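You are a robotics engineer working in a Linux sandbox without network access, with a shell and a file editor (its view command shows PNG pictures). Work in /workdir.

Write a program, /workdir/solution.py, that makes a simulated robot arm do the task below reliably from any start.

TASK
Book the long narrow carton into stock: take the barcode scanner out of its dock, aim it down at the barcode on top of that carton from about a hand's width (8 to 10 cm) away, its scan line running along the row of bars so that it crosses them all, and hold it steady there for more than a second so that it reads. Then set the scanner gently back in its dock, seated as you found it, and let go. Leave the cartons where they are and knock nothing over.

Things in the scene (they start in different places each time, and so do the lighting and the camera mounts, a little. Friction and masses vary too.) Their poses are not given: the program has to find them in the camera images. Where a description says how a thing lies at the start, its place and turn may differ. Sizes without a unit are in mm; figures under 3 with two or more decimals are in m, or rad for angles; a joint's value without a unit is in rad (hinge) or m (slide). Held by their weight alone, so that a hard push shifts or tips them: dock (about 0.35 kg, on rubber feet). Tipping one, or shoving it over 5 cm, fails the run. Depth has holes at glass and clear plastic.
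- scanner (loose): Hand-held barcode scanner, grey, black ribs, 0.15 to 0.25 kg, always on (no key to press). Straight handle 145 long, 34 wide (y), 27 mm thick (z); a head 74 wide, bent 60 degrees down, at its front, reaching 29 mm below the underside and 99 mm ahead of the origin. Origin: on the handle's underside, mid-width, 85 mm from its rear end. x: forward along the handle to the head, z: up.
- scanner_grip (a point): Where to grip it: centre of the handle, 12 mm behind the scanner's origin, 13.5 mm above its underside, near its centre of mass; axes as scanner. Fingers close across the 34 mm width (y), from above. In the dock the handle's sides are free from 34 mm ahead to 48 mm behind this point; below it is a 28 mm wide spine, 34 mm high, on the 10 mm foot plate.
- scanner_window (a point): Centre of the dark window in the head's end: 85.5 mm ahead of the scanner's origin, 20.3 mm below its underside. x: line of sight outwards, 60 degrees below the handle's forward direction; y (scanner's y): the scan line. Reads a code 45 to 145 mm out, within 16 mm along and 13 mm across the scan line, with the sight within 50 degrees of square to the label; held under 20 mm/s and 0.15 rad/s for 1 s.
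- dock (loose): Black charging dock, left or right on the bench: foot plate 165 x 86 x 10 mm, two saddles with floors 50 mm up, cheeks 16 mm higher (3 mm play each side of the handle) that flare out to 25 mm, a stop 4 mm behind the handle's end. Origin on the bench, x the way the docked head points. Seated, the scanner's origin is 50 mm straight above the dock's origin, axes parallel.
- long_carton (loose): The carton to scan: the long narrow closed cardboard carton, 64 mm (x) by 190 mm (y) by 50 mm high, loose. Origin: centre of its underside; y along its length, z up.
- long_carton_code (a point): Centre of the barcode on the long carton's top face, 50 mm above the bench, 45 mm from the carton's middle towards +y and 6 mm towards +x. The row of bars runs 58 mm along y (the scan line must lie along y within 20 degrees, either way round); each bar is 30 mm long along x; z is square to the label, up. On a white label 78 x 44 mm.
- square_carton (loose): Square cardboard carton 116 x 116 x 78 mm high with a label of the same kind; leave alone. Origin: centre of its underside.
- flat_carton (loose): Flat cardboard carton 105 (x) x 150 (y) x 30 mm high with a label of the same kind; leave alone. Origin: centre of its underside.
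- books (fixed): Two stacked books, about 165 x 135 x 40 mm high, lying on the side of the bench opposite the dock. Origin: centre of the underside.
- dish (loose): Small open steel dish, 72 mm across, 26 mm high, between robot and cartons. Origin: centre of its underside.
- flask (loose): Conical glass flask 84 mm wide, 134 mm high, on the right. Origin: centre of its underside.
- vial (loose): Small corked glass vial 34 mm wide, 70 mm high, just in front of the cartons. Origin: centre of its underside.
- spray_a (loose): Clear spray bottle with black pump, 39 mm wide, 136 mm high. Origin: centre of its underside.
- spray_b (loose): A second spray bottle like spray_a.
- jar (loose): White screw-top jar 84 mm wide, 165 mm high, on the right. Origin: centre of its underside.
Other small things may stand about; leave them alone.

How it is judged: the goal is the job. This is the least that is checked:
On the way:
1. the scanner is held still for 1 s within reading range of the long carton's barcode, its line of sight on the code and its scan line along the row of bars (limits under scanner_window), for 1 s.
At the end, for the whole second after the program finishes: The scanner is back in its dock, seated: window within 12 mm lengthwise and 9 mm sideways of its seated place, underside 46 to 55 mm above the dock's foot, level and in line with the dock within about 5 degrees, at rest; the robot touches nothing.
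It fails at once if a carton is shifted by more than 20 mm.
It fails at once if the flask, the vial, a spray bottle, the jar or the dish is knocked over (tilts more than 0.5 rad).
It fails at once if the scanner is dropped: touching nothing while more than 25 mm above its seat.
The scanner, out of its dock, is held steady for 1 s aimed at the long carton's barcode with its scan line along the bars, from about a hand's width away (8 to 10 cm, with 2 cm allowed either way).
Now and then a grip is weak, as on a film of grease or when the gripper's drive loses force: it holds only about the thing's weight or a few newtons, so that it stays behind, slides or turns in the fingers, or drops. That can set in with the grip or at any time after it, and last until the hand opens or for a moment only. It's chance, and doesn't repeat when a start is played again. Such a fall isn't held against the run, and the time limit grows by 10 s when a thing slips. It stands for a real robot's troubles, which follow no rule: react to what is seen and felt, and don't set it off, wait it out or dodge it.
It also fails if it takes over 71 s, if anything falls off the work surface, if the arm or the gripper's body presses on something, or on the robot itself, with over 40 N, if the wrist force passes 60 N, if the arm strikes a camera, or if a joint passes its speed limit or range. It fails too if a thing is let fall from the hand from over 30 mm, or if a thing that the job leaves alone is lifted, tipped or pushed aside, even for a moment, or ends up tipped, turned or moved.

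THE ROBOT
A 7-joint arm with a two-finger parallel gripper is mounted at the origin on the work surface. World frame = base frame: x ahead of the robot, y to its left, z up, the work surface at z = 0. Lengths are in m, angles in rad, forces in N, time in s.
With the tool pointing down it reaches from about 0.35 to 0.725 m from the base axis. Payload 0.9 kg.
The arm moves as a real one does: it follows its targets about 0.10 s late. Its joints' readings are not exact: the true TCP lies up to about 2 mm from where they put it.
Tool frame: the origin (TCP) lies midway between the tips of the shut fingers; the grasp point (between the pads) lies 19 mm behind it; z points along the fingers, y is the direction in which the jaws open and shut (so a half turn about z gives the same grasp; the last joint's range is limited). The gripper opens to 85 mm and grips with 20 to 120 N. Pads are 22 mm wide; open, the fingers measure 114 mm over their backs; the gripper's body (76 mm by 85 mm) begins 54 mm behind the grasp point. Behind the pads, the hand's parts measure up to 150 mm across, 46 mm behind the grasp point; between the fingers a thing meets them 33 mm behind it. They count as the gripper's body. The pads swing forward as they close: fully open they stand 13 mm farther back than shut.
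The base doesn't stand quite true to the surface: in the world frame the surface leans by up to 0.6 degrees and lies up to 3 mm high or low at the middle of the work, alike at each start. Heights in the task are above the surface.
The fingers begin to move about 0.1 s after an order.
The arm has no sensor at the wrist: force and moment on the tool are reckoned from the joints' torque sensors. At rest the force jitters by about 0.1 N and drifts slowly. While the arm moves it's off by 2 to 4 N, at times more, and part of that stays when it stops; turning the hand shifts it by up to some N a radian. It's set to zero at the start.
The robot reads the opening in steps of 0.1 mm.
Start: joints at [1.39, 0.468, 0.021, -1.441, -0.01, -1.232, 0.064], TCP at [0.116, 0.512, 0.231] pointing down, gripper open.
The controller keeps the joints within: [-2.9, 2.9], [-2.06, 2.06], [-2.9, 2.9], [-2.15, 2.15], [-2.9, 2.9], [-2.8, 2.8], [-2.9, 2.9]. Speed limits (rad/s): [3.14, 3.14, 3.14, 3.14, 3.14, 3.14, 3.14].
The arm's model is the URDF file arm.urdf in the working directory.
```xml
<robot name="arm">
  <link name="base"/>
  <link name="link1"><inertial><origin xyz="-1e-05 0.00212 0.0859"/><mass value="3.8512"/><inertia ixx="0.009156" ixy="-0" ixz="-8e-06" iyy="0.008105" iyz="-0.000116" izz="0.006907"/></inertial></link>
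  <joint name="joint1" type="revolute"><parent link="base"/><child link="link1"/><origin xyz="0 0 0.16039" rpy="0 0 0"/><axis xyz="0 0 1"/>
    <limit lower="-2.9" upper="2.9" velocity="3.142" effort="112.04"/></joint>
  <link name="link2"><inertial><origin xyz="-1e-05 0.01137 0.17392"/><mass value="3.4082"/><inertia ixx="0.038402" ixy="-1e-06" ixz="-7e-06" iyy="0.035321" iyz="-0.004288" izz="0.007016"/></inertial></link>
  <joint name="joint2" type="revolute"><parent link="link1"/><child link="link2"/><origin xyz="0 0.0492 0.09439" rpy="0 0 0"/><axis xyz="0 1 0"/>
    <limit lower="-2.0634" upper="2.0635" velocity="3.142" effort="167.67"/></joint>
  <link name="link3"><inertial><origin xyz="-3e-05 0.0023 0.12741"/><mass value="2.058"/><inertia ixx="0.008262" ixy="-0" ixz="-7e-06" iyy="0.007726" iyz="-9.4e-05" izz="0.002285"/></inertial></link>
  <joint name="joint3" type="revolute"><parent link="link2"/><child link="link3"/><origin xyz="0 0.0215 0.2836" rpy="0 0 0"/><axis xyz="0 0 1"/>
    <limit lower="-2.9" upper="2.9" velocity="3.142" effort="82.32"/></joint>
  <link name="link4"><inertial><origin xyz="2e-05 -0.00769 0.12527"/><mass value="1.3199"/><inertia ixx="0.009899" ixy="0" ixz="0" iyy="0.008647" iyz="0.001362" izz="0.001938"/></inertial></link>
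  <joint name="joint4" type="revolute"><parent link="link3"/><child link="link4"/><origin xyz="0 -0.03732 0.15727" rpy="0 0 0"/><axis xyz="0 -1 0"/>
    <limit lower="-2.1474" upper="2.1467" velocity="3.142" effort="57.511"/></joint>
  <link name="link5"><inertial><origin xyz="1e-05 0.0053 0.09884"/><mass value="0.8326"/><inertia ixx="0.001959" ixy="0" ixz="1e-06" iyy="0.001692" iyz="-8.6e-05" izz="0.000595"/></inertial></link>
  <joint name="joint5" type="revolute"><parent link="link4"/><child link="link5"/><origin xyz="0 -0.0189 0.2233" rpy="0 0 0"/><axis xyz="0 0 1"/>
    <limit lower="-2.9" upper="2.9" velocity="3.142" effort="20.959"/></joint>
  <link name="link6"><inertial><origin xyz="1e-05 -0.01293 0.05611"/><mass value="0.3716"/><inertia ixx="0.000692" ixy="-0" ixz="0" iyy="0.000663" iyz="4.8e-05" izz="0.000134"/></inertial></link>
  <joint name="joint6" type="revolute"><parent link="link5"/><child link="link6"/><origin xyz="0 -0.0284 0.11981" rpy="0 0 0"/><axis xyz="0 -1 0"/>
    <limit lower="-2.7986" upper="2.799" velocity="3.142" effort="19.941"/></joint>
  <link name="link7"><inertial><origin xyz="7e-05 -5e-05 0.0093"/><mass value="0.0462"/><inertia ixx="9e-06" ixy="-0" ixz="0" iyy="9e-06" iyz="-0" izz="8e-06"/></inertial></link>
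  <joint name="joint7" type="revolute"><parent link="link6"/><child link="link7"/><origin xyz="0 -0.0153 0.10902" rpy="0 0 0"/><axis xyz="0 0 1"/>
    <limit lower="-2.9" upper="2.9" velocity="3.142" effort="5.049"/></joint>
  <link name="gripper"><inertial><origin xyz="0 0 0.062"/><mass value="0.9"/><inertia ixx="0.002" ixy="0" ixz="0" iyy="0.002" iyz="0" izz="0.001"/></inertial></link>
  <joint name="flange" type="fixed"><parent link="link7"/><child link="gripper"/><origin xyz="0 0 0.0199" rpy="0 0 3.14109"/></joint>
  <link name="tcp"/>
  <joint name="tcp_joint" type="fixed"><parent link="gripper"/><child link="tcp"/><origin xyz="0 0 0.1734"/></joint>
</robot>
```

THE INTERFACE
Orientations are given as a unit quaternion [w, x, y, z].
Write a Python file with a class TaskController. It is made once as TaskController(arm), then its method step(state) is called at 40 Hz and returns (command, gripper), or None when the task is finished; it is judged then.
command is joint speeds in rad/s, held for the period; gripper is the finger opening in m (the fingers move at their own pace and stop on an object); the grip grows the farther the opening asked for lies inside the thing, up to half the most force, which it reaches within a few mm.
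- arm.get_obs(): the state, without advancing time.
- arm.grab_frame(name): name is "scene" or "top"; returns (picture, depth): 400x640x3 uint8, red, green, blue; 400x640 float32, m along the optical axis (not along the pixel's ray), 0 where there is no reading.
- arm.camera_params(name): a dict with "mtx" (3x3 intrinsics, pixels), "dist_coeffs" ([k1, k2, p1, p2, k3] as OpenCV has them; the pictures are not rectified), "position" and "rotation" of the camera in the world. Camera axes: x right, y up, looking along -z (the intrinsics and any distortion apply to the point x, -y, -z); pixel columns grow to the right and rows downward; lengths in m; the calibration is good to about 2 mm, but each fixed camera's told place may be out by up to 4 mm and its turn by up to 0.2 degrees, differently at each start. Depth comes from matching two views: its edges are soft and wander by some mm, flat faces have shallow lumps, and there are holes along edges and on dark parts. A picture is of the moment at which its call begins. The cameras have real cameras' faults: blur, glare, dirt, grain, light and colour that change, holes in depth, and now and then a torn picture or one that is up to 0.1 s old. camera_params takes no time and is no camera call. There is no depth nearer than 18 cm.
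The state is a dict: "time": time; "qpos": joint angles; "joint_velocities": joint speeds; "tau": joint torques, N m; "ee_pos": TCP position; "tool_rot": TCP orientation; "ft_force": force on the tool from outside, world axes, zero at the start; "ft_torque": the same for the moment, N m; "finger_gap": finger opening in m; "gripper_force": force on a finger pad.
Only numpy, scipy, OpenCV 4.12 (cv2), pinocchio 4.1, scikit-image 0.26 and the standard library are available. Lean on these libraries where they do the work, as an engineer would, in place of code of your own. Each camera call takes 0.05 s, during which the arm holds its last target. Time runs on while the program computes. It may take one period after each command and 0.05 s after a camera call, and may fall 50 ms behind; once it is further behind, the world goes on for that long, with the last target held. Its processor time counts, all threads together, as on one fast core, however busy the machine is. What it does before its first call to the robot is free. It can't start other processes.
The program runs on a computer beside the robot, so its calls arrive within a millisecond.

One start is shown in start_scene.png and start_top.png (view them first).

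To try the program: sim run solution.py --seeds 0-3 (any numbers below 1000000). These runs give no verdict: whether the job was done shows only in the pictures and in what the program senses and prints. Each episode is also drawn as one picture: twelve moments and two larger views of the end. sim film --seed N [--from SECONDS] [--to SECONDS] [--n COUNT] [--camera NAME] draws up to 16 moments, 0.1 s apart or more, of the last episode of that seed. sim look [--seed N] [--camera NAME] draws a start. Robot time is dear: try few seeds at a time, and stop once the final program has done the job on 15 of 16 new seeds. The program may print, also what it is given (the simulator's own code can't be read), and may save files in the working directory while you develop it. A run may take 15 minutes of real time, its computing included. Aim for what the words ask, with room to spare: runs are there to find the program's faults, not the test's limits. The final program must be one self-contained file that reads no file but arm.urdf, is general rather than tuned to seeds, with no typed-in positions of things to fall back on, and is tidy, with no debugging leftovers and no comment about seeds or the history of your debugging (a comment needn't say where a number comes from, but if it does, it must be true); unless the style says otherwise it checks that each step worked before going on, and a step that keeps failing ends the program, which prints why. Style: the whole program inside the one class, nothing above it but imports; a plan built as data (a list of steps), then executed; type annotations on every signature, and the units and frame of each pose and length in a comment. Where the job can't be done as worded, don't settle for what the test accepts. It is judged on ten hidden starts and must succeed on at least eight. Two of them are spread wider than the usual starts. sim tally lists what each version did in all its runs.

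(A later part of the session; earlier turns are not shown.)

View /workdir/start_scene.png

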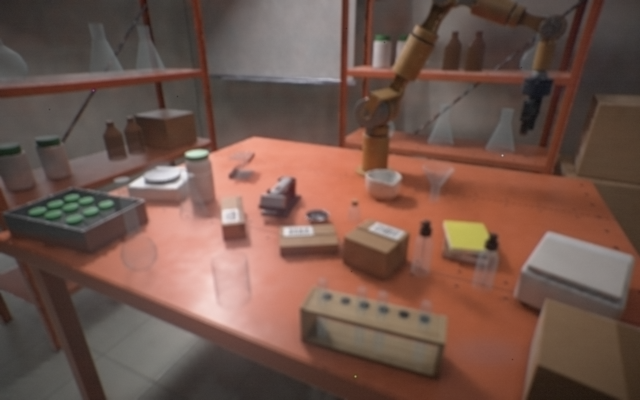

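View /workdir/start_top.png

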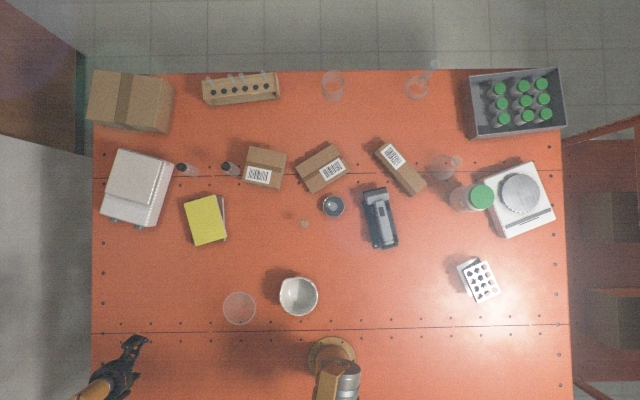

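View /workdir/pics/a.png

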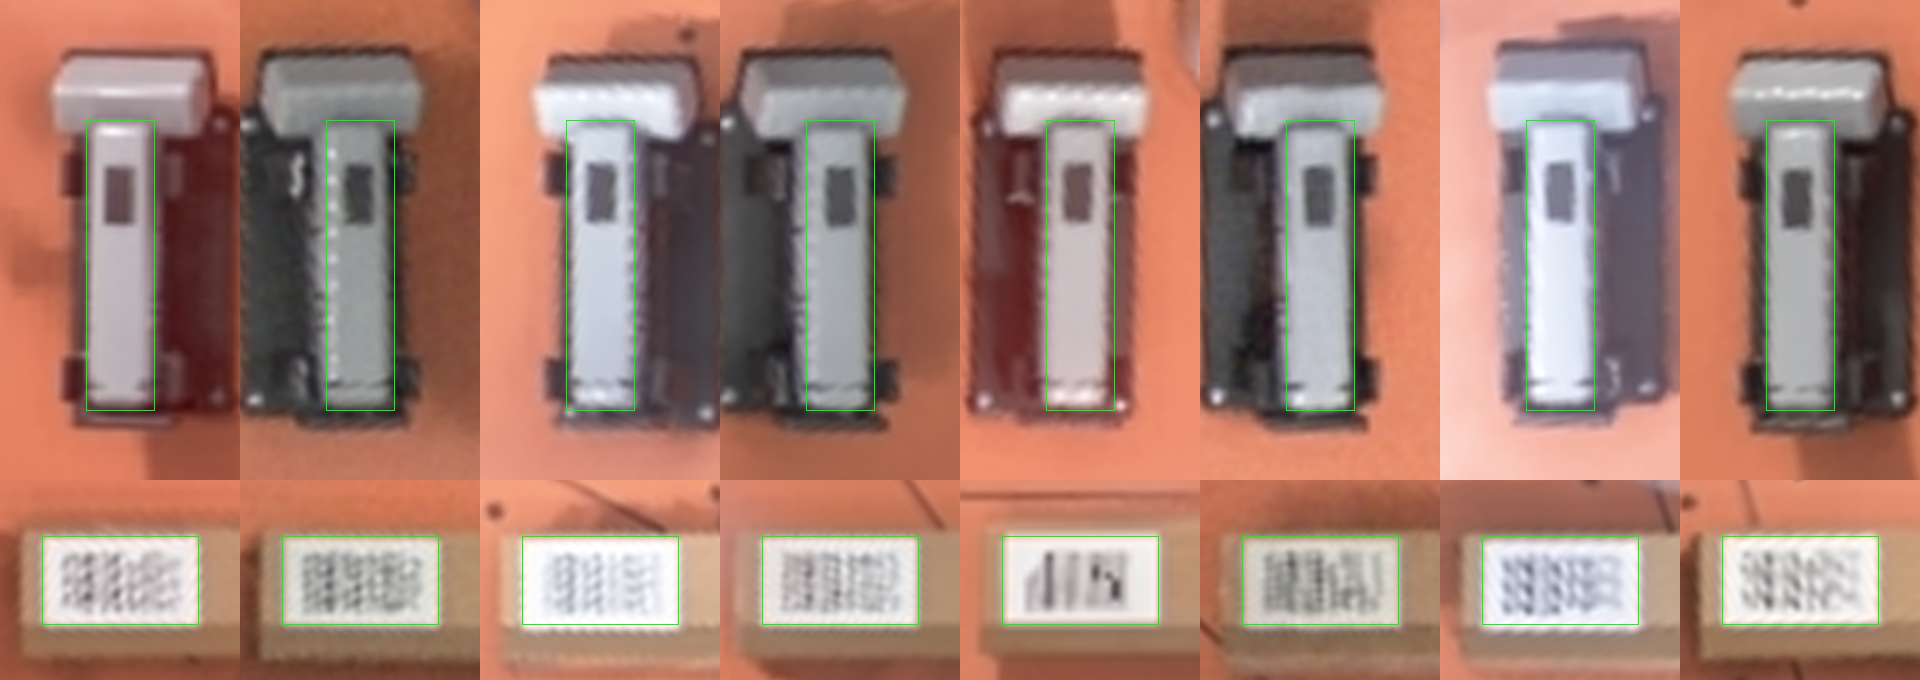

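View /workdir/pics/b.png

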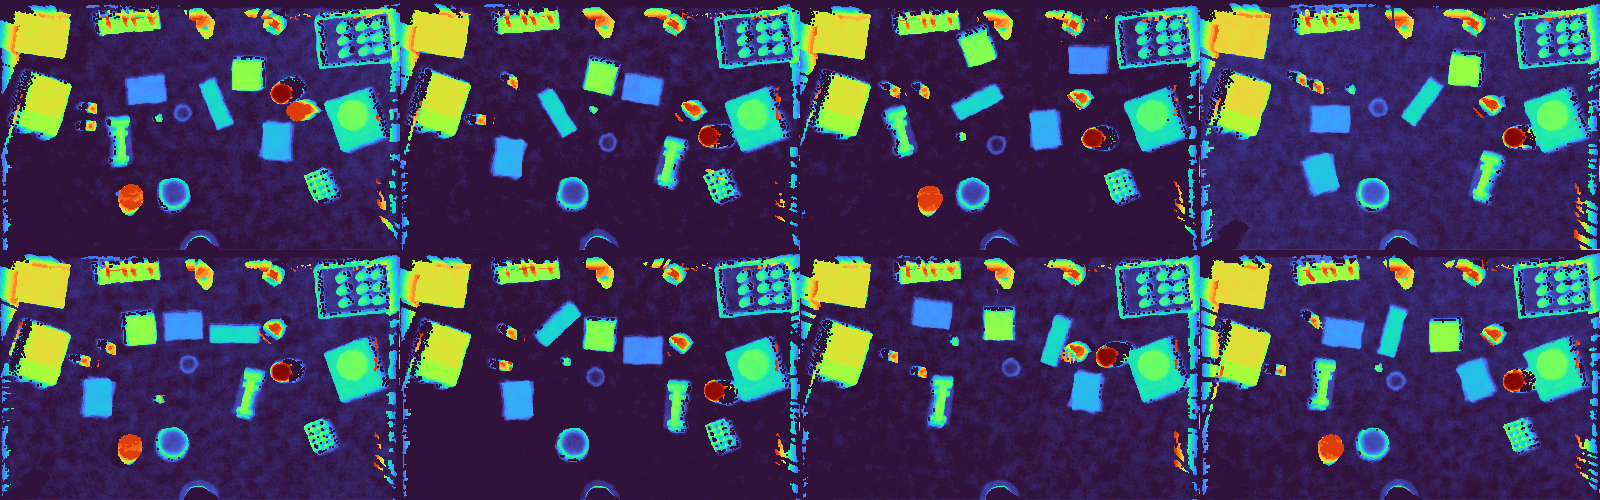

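```bash
cd /workdir; mkdir -p logs; cat > wrap.txt <<'E'


import pickle as _pk, time as _tm
_Base = TaskController
class _Arm:
    def __init__(s, a, o): s.a=a; s.o=o
    def get_obs(s): return s.a.get_obs()
    def camera_params(s, n): return s.a.camera_params(n)
    def grab_frame(s, n):
        ob=s.a.get_obs(); f=s.a.grab_frame(n); s.o._frames.append((n, ob, f)); return f
class TaskController(_Base):
    def __init__(self, arm):
        self._frames=[]; self._log=[]; self._marks=[]
        super().__init__(_Arm(arm, self))
        self.plan=[s._replace(action=self._mark(s)) for s in self.plan]
    def _mark(self, s):
        def f():
            self._marks.append((self.state['time'], s.name, {k:getattr(self,k,None) for k in ('grasp','scanner','dock','code')})); return s.action()
        return f
    def _inject(self, r): return r
    def step(self, state):
        r=super().step(state)
        if r is not None: r=self._inject(r)
        self._log.append((state, self.joints.copy(), None if r is None else r[1]))
        if r is None or (state['time']>68 and not hasattr(self,'_saved')):
            self._saved=True
            fn=f'logs/l{_tm.time_ns()}.pkl'
            print(' '.join(f'{n}@{t:.1f}' for t,n,_ in self._marks), f"end@{state['time']:.1f}", fn)
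            _pk.dump(dict(log=self._log, frames=self._frames, marks=self._marks, lenses=self.lenses, skews=self.skews, bench=self.bench), open(fn,'wb'))
        return r
E
cat solution.py wrap.txt > dev.py; time sim run dev.py --seeds 0-2
```

```text
seed 0: stopped at 30.42 s: the program stopped with an error, or used up its computing time (30.42 s, 0.77 s of it while the program computed)
  peaks (forces smoothed over 0.04 s; joint_speed as a share of its limit): {'wrist_N': 18.51, 'joint_speed': 0.44}
  printed:
    Traceback (most recent call last):
      File "/workdir/dev.py", line 585, in step
        _pk.dump(dict(log=self._log, frames=self._frames, marks=self._marks, lenses=self.lenses, skews=self.skews, bench=self.bench), open(fn,'wb'))
        ~~~~~~~~^^^^^^^^^^^^^^^^^^^^^^^^^^^^^^^^^^^^^^^^^^^^^^^^^^^^^^^^^^^^^^^^^^^^^^^^^^^^^^^^^^^^^^^^^^^^^^^^^^^^^^^^^^^^^^^^^^^^^^^^^^^^^^^^^^^^
    OSError: [Errno 27] File too large
    docked scanner 0.01386780397461952
    long carton 0.008130213996367644
    shifts [[-5.6, -0.6, 0.0], [-4.6, 0.4, 0.0]]
    label [(np.float64(-0.045), np.float64(0.067), array([ 0.005, -0.002])), (np.float64(-0.38), np.float64(0.013), array([0.003, 0.008]))]
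    tilt 0.5235987755982988 [ 0.04864045  0.69603967  0.         -1.3010012  -0.4023271  -1.49699872
     -0.7933383 ]
    Done: the barcode was scanned and the scanner is seated in its dock.
    survey@0.0 reach@0.0 grip@7.2 lift@9.1 aim@10.7 read@14.1 carry back@16.6 seat@20.1 find@24.2 confirm@29.8 end@30.4 logs/l1799213411483066453.pkl
seed 1: stopped at 27.09 s: the program stopped with an error, or used up its computing time (27.09 s, 0.92 s of it while the program computed)
  peaks (forces smoothed over 0.04 s; joint_speed as a share of its limit): {'wrist_N': 14.64, 'joint_speed': 0.26}
  printed:
    Traceback (most recent call last):
      File "/workdir/dev.py", line 585, in step
        _pk.dump(dict(log=self._log, frames=self._frames, marks=self._marks, lenses=self.lenses, skews=self.skews, bench=self.bench), open(fn,'wb'))
        ~~~~~~~~^^^^^^^^^^^^^^^^^^^^^^^^^^^^^^^^^^^^^^^^^^^^^^^^^^^^^^^^^^^^^^^^^^^^^^^^^^^^^^^^^^^^^^^^^^^^^^^^^^^^^^^^^^^^^^^^^^^^^^^^^^^^^^^^^^^^
    OSError: [Errno 27] File too large
    docked scanner 0.015169889881875809
    long carton 0.009910402523911026
    shifts [[5.4, -7.8, 0.0], [5.3, -7.1, 0.0]]
    label [(np.float64(0.002), np.float64(0.066), array([ 0.003, -0.002])), (np.float64(-0.317), np.float64(0.013), array([0.008, 0.008]))]
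    tilt 0.5235987755982988 [ 0.29495569  0.84205582  0.         -0.99164763 -0.0852914  -1.82465205
     -0.16477041]
    Done: the barcode was scanned and the scanner is seated in its dock.
    survey@0.1 reach@0.1 grip@5.8 lift@7.7 aim@9.2 read@12.5 carry back@15.0 seat@18.3 find@22.4 confirm@26.5 end@27.1 logs/l1799213409116035808.pkl
seed 2: stopped at 30.57 s: the program stopped with an error, or used up its computing time (30.57 s, 0.7 s of it while the program computed)
  peaks (forces smoothed over 0.04 s; joint_speed as a share of its limit): {'wrist_N': 16.97, 'joint_speed': 0.43}
  printed:
    Traceback (most recent call last):
      File "/workdir/dev.py", line 585, in step
        _pk.dump(dict(log=self._log, frames=self._frames, marks=self._marks, lenses=self.lenses, skews=self.skews, bench=self.bench), open(fn,'wb'))
        ~~~~~~~~^^^^^^^^^^^^^^^^^^^^^^^^^^^^^^^^^^^^^^^^^^^^^^^^^^^^^^^^^^^^^^^^^^^^^^^^^^^^^^^^^^^^^^^^^^^^^^^^^^^^^^^^^^^^^^^^^^^^^^^^^^^^^^^^^^^^
    OSError: [Errno 27] File too large
    docked scanner 0.014787762392060786
    long carton 0.00824089263074046
    shifts [[-4.8, 1.1, 0.0], [-7.2, -0.7, 0.0]]
    label [(np.float64(-0.061), np.float64(0.07), array([-0.001,  0.   ])), (np.float64(-0.371), np.float64(0.017), array([0.008, 0.008]))]
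    tilt 0.5235987755982988 [ 0.46698039  0.51033613  0.         -1.6722056  -0.628979   -1.01005626
     -1.29835427]
    Done: the barcode was scanned and the scanner is seated in its dock.
    survey@0.1 reach@0.1 grip@7.0 lift@8.9 aim@10.4 read@14.1 carry back@16.6 seat@20.4 find@24.5 confirm@30.0 end@30.6 logs/l1799213412423273170.pkl
seed 0 drawn, picture: /workdir/pics/film_11_0.png
seed 1 drawn, picture: /workdir/pics/film_11_1.png
seed 2 drawn, picture: /workdir/pics/film_11_2.png
3 run

real	0m58.491s
user	0m0.036s
sys	0m0.008s
```

View /workdir/pics/film_11_0.png

```bash
cd /workdir; ls -la logs; cat > salv.py <<'E'
import pickle,glob,numpy as np
for f in sorted(glob.glob('logs/l*.pkl')):
    u=pickle._Unpickler(open(f,'rb'))
    try: u.load()
    except Exception as e: pass
    log=None;frames=[]
    for st in u.metastack+[u.stack]:
        for o in st:
            if isinstance(o,list) and len(o)>500: log=o
            if isinstance(o,tuple) and len(o)==3 and o[0] in('top','scene'): frames.append(o)
    print(f,len(log),len(frames))
    pickle.dump(dict(log=log,frames=frames),open(f.replace('/l','/s'),'wb'))
E
python salv.py; cat > sig.py <<'E'
import pickle,glob,numpy as np,solution,pinocchio as pin
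from scipy.spatial.transform import Rotation as Rot
np.set_printoptions(precision=2,suppress=True,linewidth=200)
m=pin.buildModelFromUrdf('arm.urdf');dd=m.createData()
for f in sorted(glob.glob('logs/s*.pkl'))[:3]:
    L=pickle.load(open(f,'rb'))['log']; print(f)
    for i,(s,q,o) in enumerate(L):
        if o is None: continue
        pin.framesForwardKinematics(m,dd,q); p=dd.oMf[m.getFrameId('tcp')].translation
        closing=.0205<o<.045
        if (closing and i%2==0) or (i%8==0 and s['ee_pos'][2]<.075) or i%60==0:
            R=Rot.from_quat(s['tool_rot'],scalar_first=True).as_matrix()
            print(f"{s['time']:.2f} z={s['ee_pos'][2]*1000:.1f}",(s['ee_pos']-p)*1000,'F',s['ft_force']@R,'T',s['ft_torque']@R,f"o={o*1000:.1f} gap={s['finger_gap']*1000:.1f} gf={s['gripper_force']:.1f}")
E
python sig.py
```

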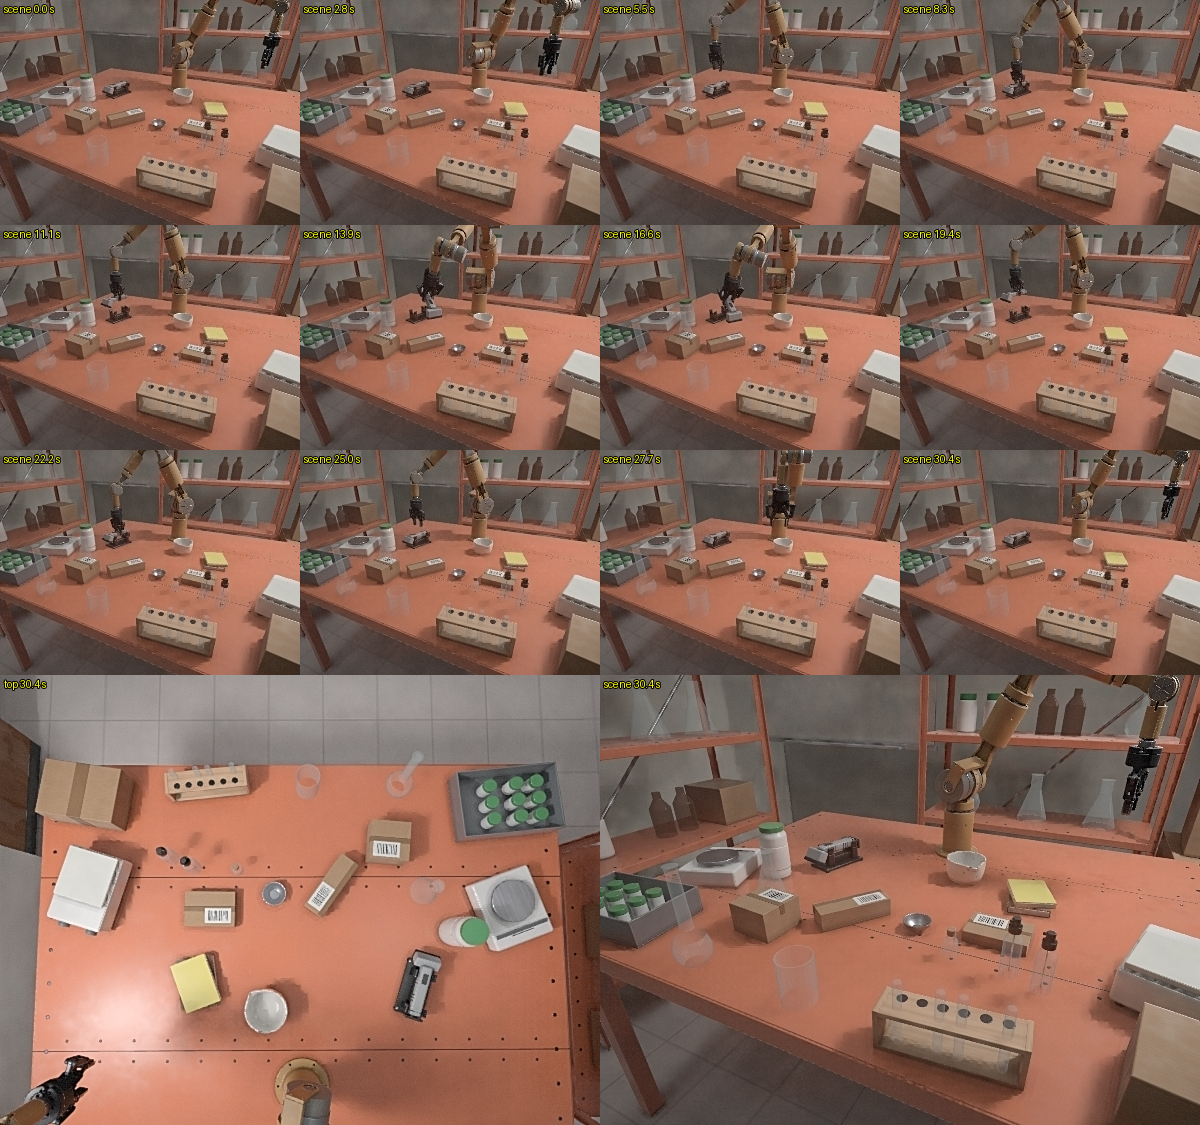

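```text
total 196616
drwxr-xr-x 2 agent agent     4096 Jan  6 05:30 .
drwxr-xr-x 5 agent agent     4096 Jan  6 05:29 ..
-rw-r--r-- 1 agent agent 67108864 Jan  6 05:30 l1799213409116035808.pkl
-rw-r--r-- 1 agent agent 67108864 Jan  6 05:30 l1799213411483066453.pkl
-rw-r--r-- 1 agent agent 67108864 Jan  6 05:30 l1799213412423273170.pkl
logs/l1799213409116035808.pkl 964 37
logs/l1799213411483066453.pkl 1103 37
logs/l1799213412423273170.pkl 1112 37
logs/s1799213409116035808.pkl
0.06 z=230.7 [ 0.02 -0.    0.02] F [ 0.01  0.07 -0.04] T [-0.01  0.    0.  ] o=58.0 gap=85.3 gf=0.0
3.12 z=231.3 [-20.64  15.75   1.11] F [-1.49 -1.54  0.04] T [ 0.01 -0.02 -0.13] o=58.0 gap=58.0 gf=0.0
4.62 z=127.6 [0.73 0.9  9.28] F [-6.79 -1.8  -0.74] T [ 0.04 -0.14  0.03] o=58.0 gap=58.0 gf=0.0
5.22 z=53.6 [ 0.03 -0.07  7.62] F [-3.23 -3.24 -0.69] T [ 0.06  0.   -0.16] o=58.0 gap=58.0 gf=0.0
5.42 z=44.5 [0.29 0.15 0.67] F [-4.68 -1.5  -1.75] T [-0.02  0.02 -0.01] o=58.0 gap=58.0 gf=0.0
5.62 z=44.4 [0.47 0.34 0.6 ] F [-5.34 -1.54 -1.99] T [-0.01  0.02  0.02] o=58.0 gap=58.0 gf=0.0
5.82 z=44.5 [0.48 0.37 0.62] F [-5.39 -1.5  -2.02] T [-0.02  0.02  0.02] o=57.0 gap=58.0 gf=0.0
6.02 z=44.4 [0.47 0.35 0.6 ] F [-5.56 -1.66 -1.99] T [-0.    0.02  0.02] o=53.0 gap=55.6 gf=0.0
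6.12 z=44.4 [0.47 0.37 0.61] F [-5.58 -1.62 -2.04] T [-0.02  0.02  0.01] o=51.0 gap=53.5 gf=0.0
6.22 z=44.4 [0.49 0.36 0.59] F [-5.7  -1.71 -2.03] T [-0.01  0.01  0.01] o=49.0 gap=51.6 gf=0.0
6.42 z=44.4 [0.48 0.35 0.61] F [-5.89 -1.79 -2.  ] T [-0.01 -0.    0.  ] o=45.0 gap=47.5 gf=0.0
6.47 z=44.4 [0.48 0.34 0.6 ] F [-5.84 -1.86 -1.96] T [-0.01  0.    0.01] o=44.0 gap=46.6 gf=0.0
6.52 z=44.4 [0.47 0.36 0.6 ] F [-5.86 -1.76 -2.  ] T [ 0.   -0.01 -0.  ] o=43.0 gap=45.6 gf=0.0
6.57 z=44.4 [0.47 0.35 0.6 ] F [-5.68 -1.86 -1.95] T [0.   0.02 0.  ] o=42.0 gap=44.5 gf=0.0
6.62 z=44.5 [0.48 0.37 0.62] F [-5.73 -1.8  -1.99] T [0.01 0.   0.01] o=41.0 gap=43.6 gf=0.0
6.67 z=44.4 [0.46 0.34 0.58] F [-5.72 -1.85 -2.16] T [ 0.01  0.02 -0.01] o=40.0 gap=42.6 gf=0.0
6.72 z=44.4 [0.48 0.36 0.61] F [-5.71 -1.84 -2.  ] T [-0.01  0.01 -0.  ] o=39.0 gap=41.5 gf=0.0
6.77 z=44.4 [0.5  0.34 0.61] F [-5.69 -1.55 -2.44] T [-0.08  0.02  0.  ] o=38.0 gap=40.6 gf=0.2
6.82 z=44.4 [0.45 0.26 0.55] F [-4.8  -1.71 -2.74] T [-0.15  0.04 -0.07] o=37.0 gap=39.6 gf=0.4
6.87 z=44.4 [0.42 0.21 0.53] F [-4.62 -1.8  -2.71] T [-0.16  0.03 -0.08] o=36.0 gap=38.5 gf=0.4
6.92 z=44.3 [0.37 0.18 0.51] F [-4.68 -1.56 -2.56] T [-0.16  0.01 -0.09] o=35.0 gap=37.6 gf=0.4
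6.97 z=44.3 [0.4  0.18 0.51] F [-4.17 -1.45 -2.89] T [-0.16  0.02 -0.08] o=34.0 gap=36.6 gf=0.4
7.02 z=44.4 [0.4  0.18 0.52] F [-4.01 -1.14 -2.9 ] T [-0.16  0.03 -0.06] o=33.0 gap=35.5 gf=0.4
7.07 z=44.4 [0.52 0.07 0.57] F [-3.84  0.56 -4.04] T [-0.39  0.06 -0.03] o=32.0 gap=34.6 gf=1.0
7.12 z=44.4 [0.55 0.   0.6 ] F [-6.41  0.03 -8.3 ] T [-0.42 -0.27 -0.32] o=31.0 gap=33.9 gf=17.2
7.17 z=44.5 [ 0.55 -0.    0.66] F [ -7.97   0.64 -12.89] T [-0.54 -0.54 -0.47] o=30.0 gap=33.4 gf=45.9
7.22 z=44.5 [0.59 0.02 0.71] F [ -8.76   0.7  -15.41] T [-0.6  -0.67 -0.44] o=20.0 gap=33.3 gf=58.2
7.42 z=44.5 [ 0.6  -0.02  0.69] F [ -8.96   0.82 -15.41] T [-0.58 -0.66 -0.44] o=20.0 gap=33.3 gf=58.2
7.62 z=44.5 [0.58 0.03 0.7 ] F [ -8.96   0.68 -15.4 ] T [-0.58 -0.66 -0.45] o=20.0 gap=33.3 gf=58.2
7.82 z=44.5 [ 0.6  -0.01 -0.84] F [ -8.87   0.82 -15.58] T [-0.58 -0.65 -0.45] o=20.0 gap=33.3 gf=58.2
8.02 z=46.1 [ -0.97  -1.33 -12.12] F [-3.19 -0.83  2.08] T [-0.   -0.08  0.02] o=20.0 gap=33.3 gf=59.6
8.22 z=66.3 [ -0.66  -1.02 -16.59] F [-4.34 -2.97  5.3 ] T [ 0.15 -0.38 -0.12] o=20.0 gap=33.3 gf=59.6
9.12 z=129.4 [ 0.43 -0.05  0.53] F [-5.31 -2.57  2.11] T [ 0.05 -0.18 -0.07] o=20.0 gap=33.3 gf=59.6
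10.92 z=230.9 [-10.12  25.17   5.29] F [-4.52 -4.3   3.47] T [ 0.22 -0.27 -0.17] o=20.0 gap=33.3 gf=59.6
12.42 z=208.1 [ 0.51 -0.04  6.88] F [-1.4  -2.33  0.3 ] T [ 0.02  0.58 -0.11] o=20.0 gap=33.3 gf=59.7
14.22 z=201.0 [0.23 0.08 0.04] F [-0.94 -3.72 -0.81] T [ 0.03  0.63 -0.25] o=20.0 gap=33.3 gf=59.7
15.72 z=230.6 [-0.49 -9.23  1.83] F [-0.73 -1.01  3.75] T [ 0.03  0.23 -0.08] o=20.0 gap=33.3 gf=59.7
17.22 z=228.3 [ 0.92  0.07 12.52] F [-5.1  -2.84  0.89] T [ 0.05 -0.11 -0.1 ] o=20.0 gap=33.3 gf=59.7
19.02 z=117.9 [ 0.53  0.7  13.51] F [-5.49 -0.76  1.17] T [-0.02 -0.16  0.09] o=20.0 gap=33.3 gf=59.7
19.52 z=74.3 [0.05 0.24 0.48] F [-4.85 -0.03  1.79] T [-0.02 -0.13  0.11] o=20.0 gap=33.3 gf=59.7
19.72 z=74.2 [0.33 0.5  1.02] F [-5.73 -0.29  1.91] T [-0.01 -0.19  0.11] o=20.0 gap=33.3 gf=59.7
19.92 z=73.6 [0.51 0.66 2.72] F [-5.45  0.22  1.73] T [-0.01 -0.17  0.16] o=20.0 gap=33.3 gf=59.7
20.12 z=69.9 [0.33 0.54 3.43] F [-5.07 -1.11  2.38] T [ 0.02 -0.22  0.06] o=20.0 gap=33.3 gf=59.7
20.32 z=64.7 [0.31 0.49 4.04] F [-5.01 -1.39  3.57] T [ 0.06 -0.3   0.01] o=20.0 gap=33.3 gf=59.7
20.52 z=59.4 [0.45 0.59 4.91] F [ -5.71   0.05 -10.9 ] T [ 0.05 -1.07  0.  ] o=20.0 gap=33.3 gf=61.3
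20.72 z=52.1 [0.06 0.3  3.2 ] F [-5.83 -0.3  -0.75] T [-0.08  0.03  0.12] o=20.0 gap=33.3 gf=60.8
20.92 z=47.4 [0.25 0.43 2.4 ] F [-6.01 -0.97  2.35] T [ 0.03 -0.21  0.07] o=20.0 gap=33.3 gf=60.8
21.12 z=44.6 [0.29 0.47 1.48] F [-6.47  0.16 -4.04] T [-0.14 -0.35  0.13] o=20.0 gap=33.3 gf=61.5
21.32 z=44.6 [0.56 0.7  1.77] F [-7.1   0.14 -6.08] T [-0.28 -0.5   0.08] o=20.0 gap=33.3 gf=61.7
21.52 z=44.6 [0.61 0.7  1.81] F [-7.2   0.12 -6.1 ] T [-0.3  -0.53  0.07] o=20.0 gap=33.3 gf=61.7
21.72 z=44.6 [0.58 0.71 1.79] F [-7.17  0.14 -6.03] T [-0.27 -0.52  0.07] o=20.0 gap=33.3 gf=61.7
21.92 z=44.6 [0.57 0.71 1.79] F [-7.15  0.11 -6.12] T [-0.27 -0.52  0.07] o=58.0 gap=33.3 gf=61.7
22.02 z=44.0 [0.89 1.02 1.14] F [-4.98 -0.93  0.09] T [ 0.03 -0.13  0.06] o=58.0 gap=42.7 gf=0.0
22.12 z=43.4 [0.65 0.81 0.54] F [-4.38 -1.04 -0.2 ] T [-0.   -0.09  0.03] o=58.0 gap=57.0 gf=0.0
22.32 z=43.3 [0.61 0.72 0.44] F [-4.44 -0.96 -0.25] T [ 0.02 -0.09  0.02] o=58.0 gap=58.0 gf=0.0
22.52 z=43.2 [ 0.55  0.71 -0.66] F [-4.49 -1.04 -0.39] T [ 0.02 -0.09  0.03] o=58.0 gap=58.0 gf=0.0
22.72 z=45.2 [ -1.49  -1.21 -16.9 ] F [-3.91 -2.2   2.06] T [ 0.08 -0.18 -0.1 ] o=58.0 gap=58.0 gf=0.0
22.92 z=74.6 [ -0.58  -0.79 -22.62] F [-3.8  -3.57  0.41] T [ 0.11 -0.12 -0.18] o=58.0 gap=58.0 gf=0.0
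23.52 z=129.9 [-0.11 -0.33 -7.43] F [-4.02 -1.86  1.09] T [ 0.05 -0.15 -0.05] o=58.0 gap=58.0 gf=0.0
25.02 z=232.6 [ 51.13 -19.82   1.08] F [-1.21 -0.7  -0.77] T [-0.    0.05 -0.05] o=58.0 gap=58.0 gf=0.0
27.02 z=231.3 [0.26 0.29 0.64] F [1.99 1.47 0.12] T [-0.04  0.03  0.06] o=58.0 gap=58.0 gf=0.0
logs/s1799213411483066453.pkl
0.00 z=230.7 [ 0.  0. -0.] F [0. 0. 0.] T [-0.   -0.    0.01] o=58.0 gap=85.3 gf=0.0
2.97 z=231.9 [-42.92  57.81   0.14] F [2.77 0.84 1.89] T [-0.27  0.35  0.1 ] o=58.0 gap=58.0 gf=0.0
4.47 z=230.6 [11.45  7.54  0.55] F [ 9.07  7.61 -0.8 ] T [-1.22  1.6   0.55] o=58.0 gap=58.0 gf=0.0
5.97 z=132.9 [ 0.77 -0.68  5.26] F [8.46 7.32 0.02] T [-1.26  1.43  0.5 ] o=58.0 gap=58.0 gf=0.0
6.67 z=54.9 [-0.   -0.01  6.4 ] F [7.67 5.76 0.46] T [-0.98  1.29  0.43] o=58.0 gap=58.0 gf=0.0
6.87 z=47.7 [ 0.26 -0.3   0.43] F [5.96 6.57 1.61] T [-1.19  0.97  0.38] o=58.0 gap=58.0 gf=0.0
7.07 z=47.7 [ 0.3  -0.58  0.44] F [6.08 6.98 1.04] T [-1.24  1.02  0.38] o=58.0 gap=58.0 gf=0.0
7.27 z=47.7 [ 0.27 -0.59  0.43] F [6.01 6.76 0.95] T [-1.19  1.03  0.38] o=56.5 gap=58.0 gf=0.0
7.47 z=47.7 [ 0.27 -0.61  0.46] F [6.32 6.96 1.05] T [-1.23  1.04  0.39] o=52.5 gap=55.0 gf=0.0
7.67 z=47.7 [ 0.27 -0.61  0.45] F [6.46 6.64 1.14] T [-1.19  1.08  0.4 ] o=48.5 gap=51.1 gf=0.0
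7.87 z=47.7 [ 0.27 -0.58  0.44] F [6.53 6.6  1.06] T [-1.17  1.09  0.38] o=44.5 gap=47.1 gf=0.0
7.92 z=47.7 [ 0.29 -0.62  0.45] F [6.52 6.46 1.08] T [-1.17  1.11  0.4 ] o=43.5 gap=46.0 gf=0.0
7.97 z=47.7 [ 0.26 -0.6   0.45] F [6.53 6.65 1.11] T [-1.2   1.09  0.39] o=42.5 gap=45.1 gf=0.0
8.02 z=47.7 [ 0.26 -0.61  0.45] F [6.59 6.64 0.98] T [-1.18  1.1   0.39] o=41.5 gap=44.1 gf=0.0
8.07 z=47.7 [ 0.26 -0.59  0.43] F [6.56 6.58 1.03] T [-1.16  1.11  0.39] o=40.5 gap=43.0 gf=0.0
8.12 z=47.7 [ 0.27 -0.6   0.45] F [6.58 6.51 1.04] T [-1.17  1.1   0.41] o=39.5 gap=42.1 gf=0.0
8.17 z=47.7 [ 0.28 -0.59  0.45] F [6.57 6.53 1.06] T [-1.16  1.09  0.4 ] o=38.5 gap=41.1 gf=0.0
8.22 z=47.7 [ 0.26 -0.6   0.44] F [6.56 6.58 0.98] T [-1.17  1.11  0.39] o=37.5 gap=40.0 gf=0.0
8.27 z=47.7 [ 0.27 -0.58  0.43] F [6.44 6.61 0.89] T [-1.21  1.1   0.39] o=36.5 gap=39.1 gf=0.1
8.32 z=47.7 [ 0.23 -0.63  0.46] F [6.46 7.05 0.19] T [-1.28  1.12  0.38] o=35.5 gap=38.1 gf=0.4
8.37 z=47.7 [ 0.21 -0.66  0.46] F [6.75 7.68 0.04] T [-1.37  1.16  0.4 ] o=34.5 gap=37.0 gf=0.4
8.42 z=47.7 [ 0.19 -0.67  0.47] F [ 6.24  7.71 -0.13] T [-1.37  1.06  0.39] o=33.5 gap=36.1 gf=0.4
8.47 z=47.7 [ 0.21 -0.68  0.47] F [ 6.62  7.7  -0.15] T [-1.37  1.14  0.4 ] o=32.5 gap=35.1 gf=0.4
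8.52 z=47.7 [ 0.23 -0.65  0.47] F [ 6.5   7.14 -2.3 ] T [-1.3   1.11  0.37] o=31.5 gap=34.2 gf=3.9
8.57 z=47.8 [ 0.23 -0.7   0.54] F [ 5.79  5.54 -9.74] T [-1.03  0.96  0.3 ] o=30.5 gap=33.6 gf=29.6
8.67 z=47.8 [ 0.22 -0.71  0.59] F [  4.52   4.68 -17.49] T [-0.85  0.73  0.27] o=20.0 gap=33.3 gf=57.6
8.87 z=47.8 [ 0.24 -0.73  0.59] F [  4.53   4.61 -17.56] T [-0.84  0.74  0.28] o=20.0 gap=33.3 gf=57.6
8.97 z=47.8 [ 0.22 -0.75  0.59] F [  4.51   4.68 -17.59] T [-0.85  0.75  0.26] o=20.0 gap=33.3 gf=57.6
9.07 z=47.8 [ 0.25 -0.72  0.58] F [  4.52   4.73 -17.54] T [-0.85  0.73  0.26] o=20.0 gap=33.3 gf=57.6
9.27 z=47.8 [ 0.19 -0.73 -1.75] F [  4.55   4.67 -17.65] T [-0.84  0.72  0.27] o=20.0 gap=33.3 gf=57.6
9.47 z=51.7 [ -1.99   1.6  -12.48] F [8.7  9.31 5.42] T [-1.72  1.44  0.47] o=20.0 gap=33.1 gf=59.6
9.67 z=73.6 [ -0.95   0.57 -16.15] F [ 7.8  10.32  2.42] T [-1.75  1.26  0.49] o=20.0 gap=33.1 gf=59.5
10.47 z=132.5 [-0.1  -0.32  0.27] F [9.2  7.92 3.66] T [-1.44  1.49  0.55] o=20.0 gap=33.1 gf=59.6
12.27 z=232.1 [-11.88  -6.11   2.84] F [3.97 7.68 4.19] T [-1.37  0.67  0.33] o=20.0 gap=33.1 gf=59.5
13.77 z=230.6 [ 0.32 -0.23  7.22] F [2.14 4.13 7.9 ] T [-1.01  0.59  0.11] o=20.0 gap=33.1 gf=59.6
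15.57 z=205.1 [ 0.37 -0.02  0.09] F [2.26 1.66 6.42] T [-0.49  0.63  0.08] o=20.0 gap=33.1 gf=59.6
17.07 z=229.3 [ 0.59 -0.3  -0.71] F [2.96 1.76 4.29] T [-0.43  0.78  0.14] o=20.0 gap=33.1 gf=59.6
18.57 z=231.4 [6.3  2.24 1.43] F [8.23 6.89 2.94] T [-1.19  1.42  0.52] o=20.0 gap=33.1 gf=59.7
20.07 z=133.2 [ 0.48 -0.55  0.96] F [7.86 6.8  1.14] T [-1.11  1.28  0.46] o=20.0 gap=33.1 gf=59.7
21.87 z=73.7 [ 0.44 -0.52  3.18] F [8.01 6.65 1.08] T [-1.09  1.34  0.47] o=20.0 gap=33.1 gf=59.7
21.97 z=71.4 [ 0.41 -0.5   3.54] F [6.62 6.37 2.22] T [-1.09  1.08  0.41] o=20.0 gap=33.1 gf=59.7
22.17 z=65.7 [ 0.39 -0.46  3.99] F [8.07 7.85 2.23] T [-1.36  1.33  0.49] o=20.0 gap=33.1 gf=59.7
22.37 z=59.4 [ 0.35 -0.44  3.8 ] F [7.59 5.81 1.91] T [-1.01  1.26  0.44] o=20.0 gap=33.1 gf=59.7
22.57 z=53.7 [ 0.37 -0.45  3.08] F [9.2  7.8  2.49] T [-1.35  1.51  0.53] o=20.0 gap=33.1 gf=59.7
22.77 z=49.5 [ 0.37 -0.47  1.99] F [8.62 7.06 2.95] T [-1.24  1.41  0.51] o=20.0 gap=33.1 gf=59.7
22.97 z=47.9 [ 0.37 -0.49  1.58] F [  6.16   4.13 -10.64] T [-0.76  1.05  0.46] o=20.0 gap=33.1 gf=61.2
23.17 z=47.9 [ 0.54 -0.69  1.66] F [  5.7    4.97 -10.85] T [-0.88  0.9   0.49] o=20.0 gap=33.1 gf=61.3
23.37 z=47.9 [ 0.53 -0.67  1.66] F [  5.59   4.91 -11.04] T [-0.89  0.88  0.46] o=20.0 gap=33.1 gf=61.3
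23.57 z=47.9 [ 0.52 -0.68  1.66] F [  5.62   4.93 -10.92] T [-0.88  0.86  0.49] o=20.0 gap=33.1 gf=61.3
23.77 z=47.5 [ 0.9  -1.03  1.29] F [8.5  6.88 0.56] T [-1.19  1.42  0.47] o=58.0 gap=39.1 gf=0.0
23.97 z=46.7 [ 0.58 -0.69  0.47] F [8.09 6.53 1.58] T [-1.19  1.36  0.47] o=58.0 gap=58.0 gf=0.0
24.17 z=46.7 [ 0.53 -0.64  0.45] F [8.68 6.65 1.73] T [-1.21  1.45  0.52] o=58.0 gap=58.0 gf=0.0
24.37 z=46.7 [ 0.51 -0.62 -4.55] F [8.94 6.72 1.6 ] T [-1.23  1.51  0.53] o=58.0 gap=58.0 gf=0.0
24.57 z=57.5 [ -2.04   2.1  -20.35] F [8.13 5.06 0.75] T [-0.88  1.41  0.45] o=58.0 gap=58.0 gf=0.0
24.87 z=109.0 [ -0.71   0.69 -16.19] F [6.92 7.42 1.59] T [-1.35  1.16  0.43] o=58.0 gap=58.0 gf=0.0
26.37 z=230.7 [-7.02 -5.33  0.62] F [7.61 9.33 0.84] T [-1.58  1.31  0.48] o=58.0 gap=58.0 gf=0.0
27.87 z=234.0 [ 37.35 -66.07   2.24] F [3.14 5.02 1.45] T [-0.89  0.48  0.19] o=58.0 gap=58.0 gf=0.0
29.37 z=231.4 [0.51 0.24 0.68] F [-0.88 -0.02  0.72] T [-0.04 -0.17 -0.05] o=58.0 gap=58.0 gf=0.0
logs/s1799213412423273170.pkl
0.05 z=230.7 [ 0.02 -0.02  0.  ] F [ 0.02 -0.01  0.06] T [ 0.01  0.   -0.  ] o=58.0 gap=85.3 gf=0.0
2.90 z=232.0 [-40.77  61.16   0.12] F [ 0.69 -1.04  1.  ] T [0.05 0.05 0.02] o=58.0 gap=58.0 gf=0.0
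4.40 z=230.5 [3.36 2.42 0.48] F [ 1.53  0.34 -1.55] T [-0.15 -0.09 -0.13] o=58.0 gap=58.0 gf=0.0
5.90 z=120.5 [ 0.97 -0.67 13.87] F [-4.37  1.02 -1.65] T [-0.07  0.17  0.33] o=58.0 gap=58.0 gf=0.0
6.40 z=53.6 [-0.01 -0.03  7.74] F [-2.23  1.93 -0.64] T [-0.03  0.07  0.13] o=58.0 gap=58.0 gf=0.0
6.60 z=44.3 [ 0.23 -0.2   0.55] F [-3.62  3.22  0.12] T [0.1  0.14 0.24] o=58.0 gap=58.0 gf=0.0
6.80 z=44.2 [ 0.35 -0.55  0.45] F [-2.59  2.51  0.31] T [0.11 0.1  0.19] o=58.0 gap=58.0 gf=0.0
7.00 z=44.2 [ 0.36 -0.53  0.44] F [-2.68  2.41  0.19] T [0.1  0.1  0.19] o=57.0 gap=58.0 gf=0.0
7.20 z=44.2 [ 0.35 -0.56  0.44] F [-2.83  2.49  0.05] T [0.1 0.1 0.2] o=53.0 gap=55.6 gf=0.0
7.40 z=44.2 [ 0.36 -0.53  0.44] F [-2.95  2.34  0.01] T [0.09 0.12 0.2 ] o=49.0 gap=51.6 gf=0.0
7.60 z=44.2 [ 0.37 -0.53  0.44] F [-3.02  2.36  0.05] T [0.11 0.12 0.22] o=45.0 gap=47.5 gf=0.0
7.65 z=44.2 [ 0.36 -0.54  0.44] F [-3.03  2.46  0.16] T [0.09 0.12 0.22] o=44.0 gap=46.6 gf=0.0
7.70 z=44.2 [ 0.35 -0.54  0.44] F [-2.96  2.36  0.21] T [0.12 0.11 0.2 ] o=43.0 gap=45.6 gf=0.0
7.75 z=44.2 [ 0.36 -0.54  0.44] F [-3.01  2.41  0.23] T [0.09 0.12 0.19] o=42.0 gap=44.5 gf=0.0
7.80 z=44.2 [ 0.37 -0.55  0.45] F [-3.04  2.4   0.21] T [0.11 0.11 0.19] o=41.0 gap=43.6 gf=0.0
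7.85 z=44.2 [ 0.37 -0.55  0.46] F [-3.05  2.35  0.21] T [0.11 0.13 0.21] o=40.0 gap=42.6 gf=0.0
7.90 z=44.2 [ 0.37 -0.54  0.46] F [-3.13  2.47  0.3 ] T [0.11 0.12 0.22] o=39.0 gap=41.5 gf=0.0
7.95 z=44.2 [ 0.39 -0.56  0.46] F [-3.04  2.5   0.13] T [0.11 0.12 0.2 ] o=38.0 gap=40.6 gf=0.0
8.00 z=44.2 [ 0.38 -0.55  0.46] F [-2.91  2.55  0.17] T [0.1  0.14 0.2 ] o=37.0 gap=39.6 gf=0.0
8.05 z=44.2 [ 0.36 -0.54  0.45] F [-2.94  2.47  0.1 ] T [0.1  0.12 0.2 ] o=36.0 gap=38.5 gf=0.0
8.10 z=44.2 [ 0.36 -0.56  0.45] F [-3.07  3.39 -0.82] T [-0.05  0.1   0.2 ] o=35.0 gap=37.6 gf=0.4
8.15 z=44.2 [ 0.38 -0.56  0.45] F [-3.05  3.51 -0.7 ] T [-0.04  0.12  0.2 ] o=34.0 gap=36.6 gf=0.4
8.20 z=44.2 [ 0.36 -0.56  0.45] F [-3.06  3.36 -0.61] T [-0.06  0.12  0.19] o=33.0 gap=35.5 gf=0.4
8.25 z=44.2 [ 0.39 -0.57  0.47] F [-3.44  3.32 -0.7 ] T [-0.07  0.12  0.22] o=32.0 gap=34.6 gf=0.4
8.30 z=44.2 [ 0.4  -0.57  0.5 ] F [-3.68  2.01 -6.01] T [0.13 0.05 0.15] o=31.0 gap=33.9 gf=16.5
8.35 z=44.3 [ 0.42 -0.58  0.55] F [ -4.85   1.27 -13.28] T [ 0.29 -0.21  0.07] o=30.0 gap=33.4 gf=45.9
8.40 z=44.3 [ 0.39 -0.6   0.57] F [ -5.37   0.84 -16.4 ] T [ 0.36 -0.32  0.06] o=20.0 gap=33.3 gf=57.9
8.60 z=44.3 [ 0.4  -0.62  0.57] F [ -5.21   0.9  -16.56] T [ 0.39 -0.32  0.05] o=20.0 gap=33.3 gf=57.9
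8.80 z=44.3 [ 0.41 -0.6   0.57] F [ -5.18   0.92 -16.48] T [ 0.38 -0.33  0.03] o=20.0 gap=33.3 gf=57.9
8.90 z=44.3 [ 0.42 -0.61  0.51] F [ -5.1    0.85 -16.43] T [ 0.4  -0.32  0.02] o=20.0 gap=33.3 gf=57.9
9.00 z=44.3 [ 0.41 -0.59 -0.97] F [ -5.08   0.85 -16.46] T [ 0.4  -0.33  0.04] o=20.0 gap=33.3 gf=57.9
9.20 z=46.8 [ -1.66   0.89 -11.27] F [-2.43  4.71  4.57] T [0.11 0.1  0.11] o=20.0 gap=33.3 gf=59.7
9.40 z=66.8 [ -1.23   0.6  -16.  ] F [-2.7   2.76  4.  ] T [0.25 0.11 0.21] o=20.0 gap=33.3 gf=59.6
10.40 z=129.1 [ 0.13 -0.35  0.34] F [-1.79  3.03  4.35] T [0.27 0.03 0.11] o=20.0 gap=33.3 gf=59.6
12.20 z=230.3 [-16.08 -12.79   3.39] F [-2.72  4.36  3.45] T [0.24 0.01 0.15] o=20.0 gap=33.3 gf=59.5
13.70 z=231.0 [-0.02 -0.45  2.69] F [1.36 2.51 3.04] T [ 0.19  0.46 -0.05] o=20.0 gap=33.3 gf=59.6
15.50 z=201.7 [0.27 0.17 0.07] F [2.44 2.17 0.48] T [-0.    0.43 -0.11] o=20.0 gap=33.3 gf=59.6
17.00 z=219.4 [-0.03 -0.74 -9.  ] F [3.4  0.89 4.43] T [ 0.24  0.37 -0.19] o=20.0 gap=33.3 gf=59.6
18.50 z=227.1 [22.54 17.32  0.25] F [-0.78 -0.34  2.58] T [0.04 0.01 0.04] o=20.0 gap=33.3 gf=59.7
20.00 z=131.4 [0.1  0.11 2.7 ] F [-1.72  1.42  4.3 ] T [0.18 0.04 0.14] o=20.0 gap=33.3 gf=59.7
21.70 z=74.0 [ 0.44 -0.27  0.43] F [-1.64  2.73  0.76] T [0.02 0.02 0.1 ] o=20.0 gap=33.3 gf=59.7
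21.80 z=74.0 [ 0.55 -0.33  0.9 ] F [-1.66  2.69  1.06] T [0.03 0.02 0.1 ] o=20.0 gap=33.3 gf=59.7
21.90 z=74.0 [ 0.78 -0.51  1.79] F [-1.31  3.61  1.33] T [0.09 0.   0.07] o=20.0 gap=33.3 gf=59.7
22.10 z=71.6 [ 0.63 -0.38  2.85] F [-0.71  3.31  1.62] T [ 0.08 -0.02  0.02] o=20.0 gap=33.3 gf=59.7
22.30 z=67.2 [ 0.53 -0.34  3.6 ] F [-1.83  1.93  1.12] T [0.01 0.02 0.13] o=20.0 gap=33.3 gf=59.7
22.50 z=61.4 [ 0.52 -0.3   3.98] F [-2.44  4.54  2.43] T [0.2  0.07 0.16] o=20.0 gap=33.3 gf=59.7
22.70 z=55.2 [ 0.5  -0.29  3.74] F [-1.73  2.83  0.79] T [ 0.  -0.   0.1] o=20.0 gap=33.3 gf=59.7
22.90 z=49.6 [ 0.48 -0.29  2.93] F [-1.88  1.81  0.73] T [-0.05  0.01  0.12] o=20.0 gap=33.3 gf=59.7
23.10 z=45.6 [ 0.49 -0.29  1.82] F [-3.09  2.48  0.23] T [-0.05  0.06  0.21] o=20.0 gap=33.3 gf=59.7
23.30 z=44.3 [ 0.53 -0.33  1.57] F [ -5.88   0.72 -13.5 ] T [ 0.21 -0.39  0.2 ] o=20.0 gap=33.3 gf=61.3
23.50 z=44.4 [ 0.52 -0.35  1.62] F [ -7.03   0.39 -14.48] T [ 0.3  -0.56  0.21] o=20.0 gap=33.3 gf=61.4
23.70 z=44.3 [ 0.5  -0.36  1.61] F [ -7.     0.37 -14.52] T [ 0.3  -0.55  0.21] o=20.0 gap=33.3 gf=61.4
23.90 z=44.3 [ 0.52 -0.34  1.6 ] F [ -7.04   0.35 -14.56] T [ 0.28 -0.57  0.22] o=20.0 gap=33.3 gf=61.4
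24.10 z=43.8 [ 1.18 -0.8   1.08] F [-2.36  3.28 -3.12] T [-0.11  0.1   0.17] o=58.0 gap=42.9 gf=0.0
24.30 z=43.2 [ 0.79 -0.51  0.47] F [-1.51  2.75 -2.48] T [-0.09  0.03  0.09] o=58.0 gap=58.0 gf=0.0
24.50 z=43.2 [ 0.72 -0.46  0.45] F [-1.28  2.85 -2.32] T [-0.06  0.04  0.06] o=58.0 gap=58.0 gf=0.0
24.70 z=43.2 [ 0.65 -0.39 -6.64] F [-0.98  3.2  -2.13] T [-0.07  0.08  0.08] o=58.0 gap=58.0 gf=0.0
24.80 z=46.1 [ -1.92   1.46 -15.89] F [-2.32  3.83  0.89] T [0.16 0.06 0.11] o=58.0 gap=58.0 gf=0.0
24.90 z=57.6 [ -2.14   1.6  -21.26] F [-0.29  3.09  0.87] T [ 0.16  0.03 -0.02] o=58.0 gap=58.0 gf=0.0
26.30 z=225.5 [ 0.68 -0.42 -4.08] F [-3.3   3.35  3.01] T [0.41 0.16 0.22] o=58.0 gap=58.0 gf=0.0
27.80 z=234.0 [ 12.82 -74.07   2.04] F [-0.77  1.78  0.08] T [-0.    0.1   0.09] o=58.0 gap=58.0 gf=0.0
29.30 z=231.6 [0.66 0.16 0.94] F [-2.84  0.14  0.09] T [0.02 0.12 0.2 ] o=58.0 gap=58.0 gf=0.0
```

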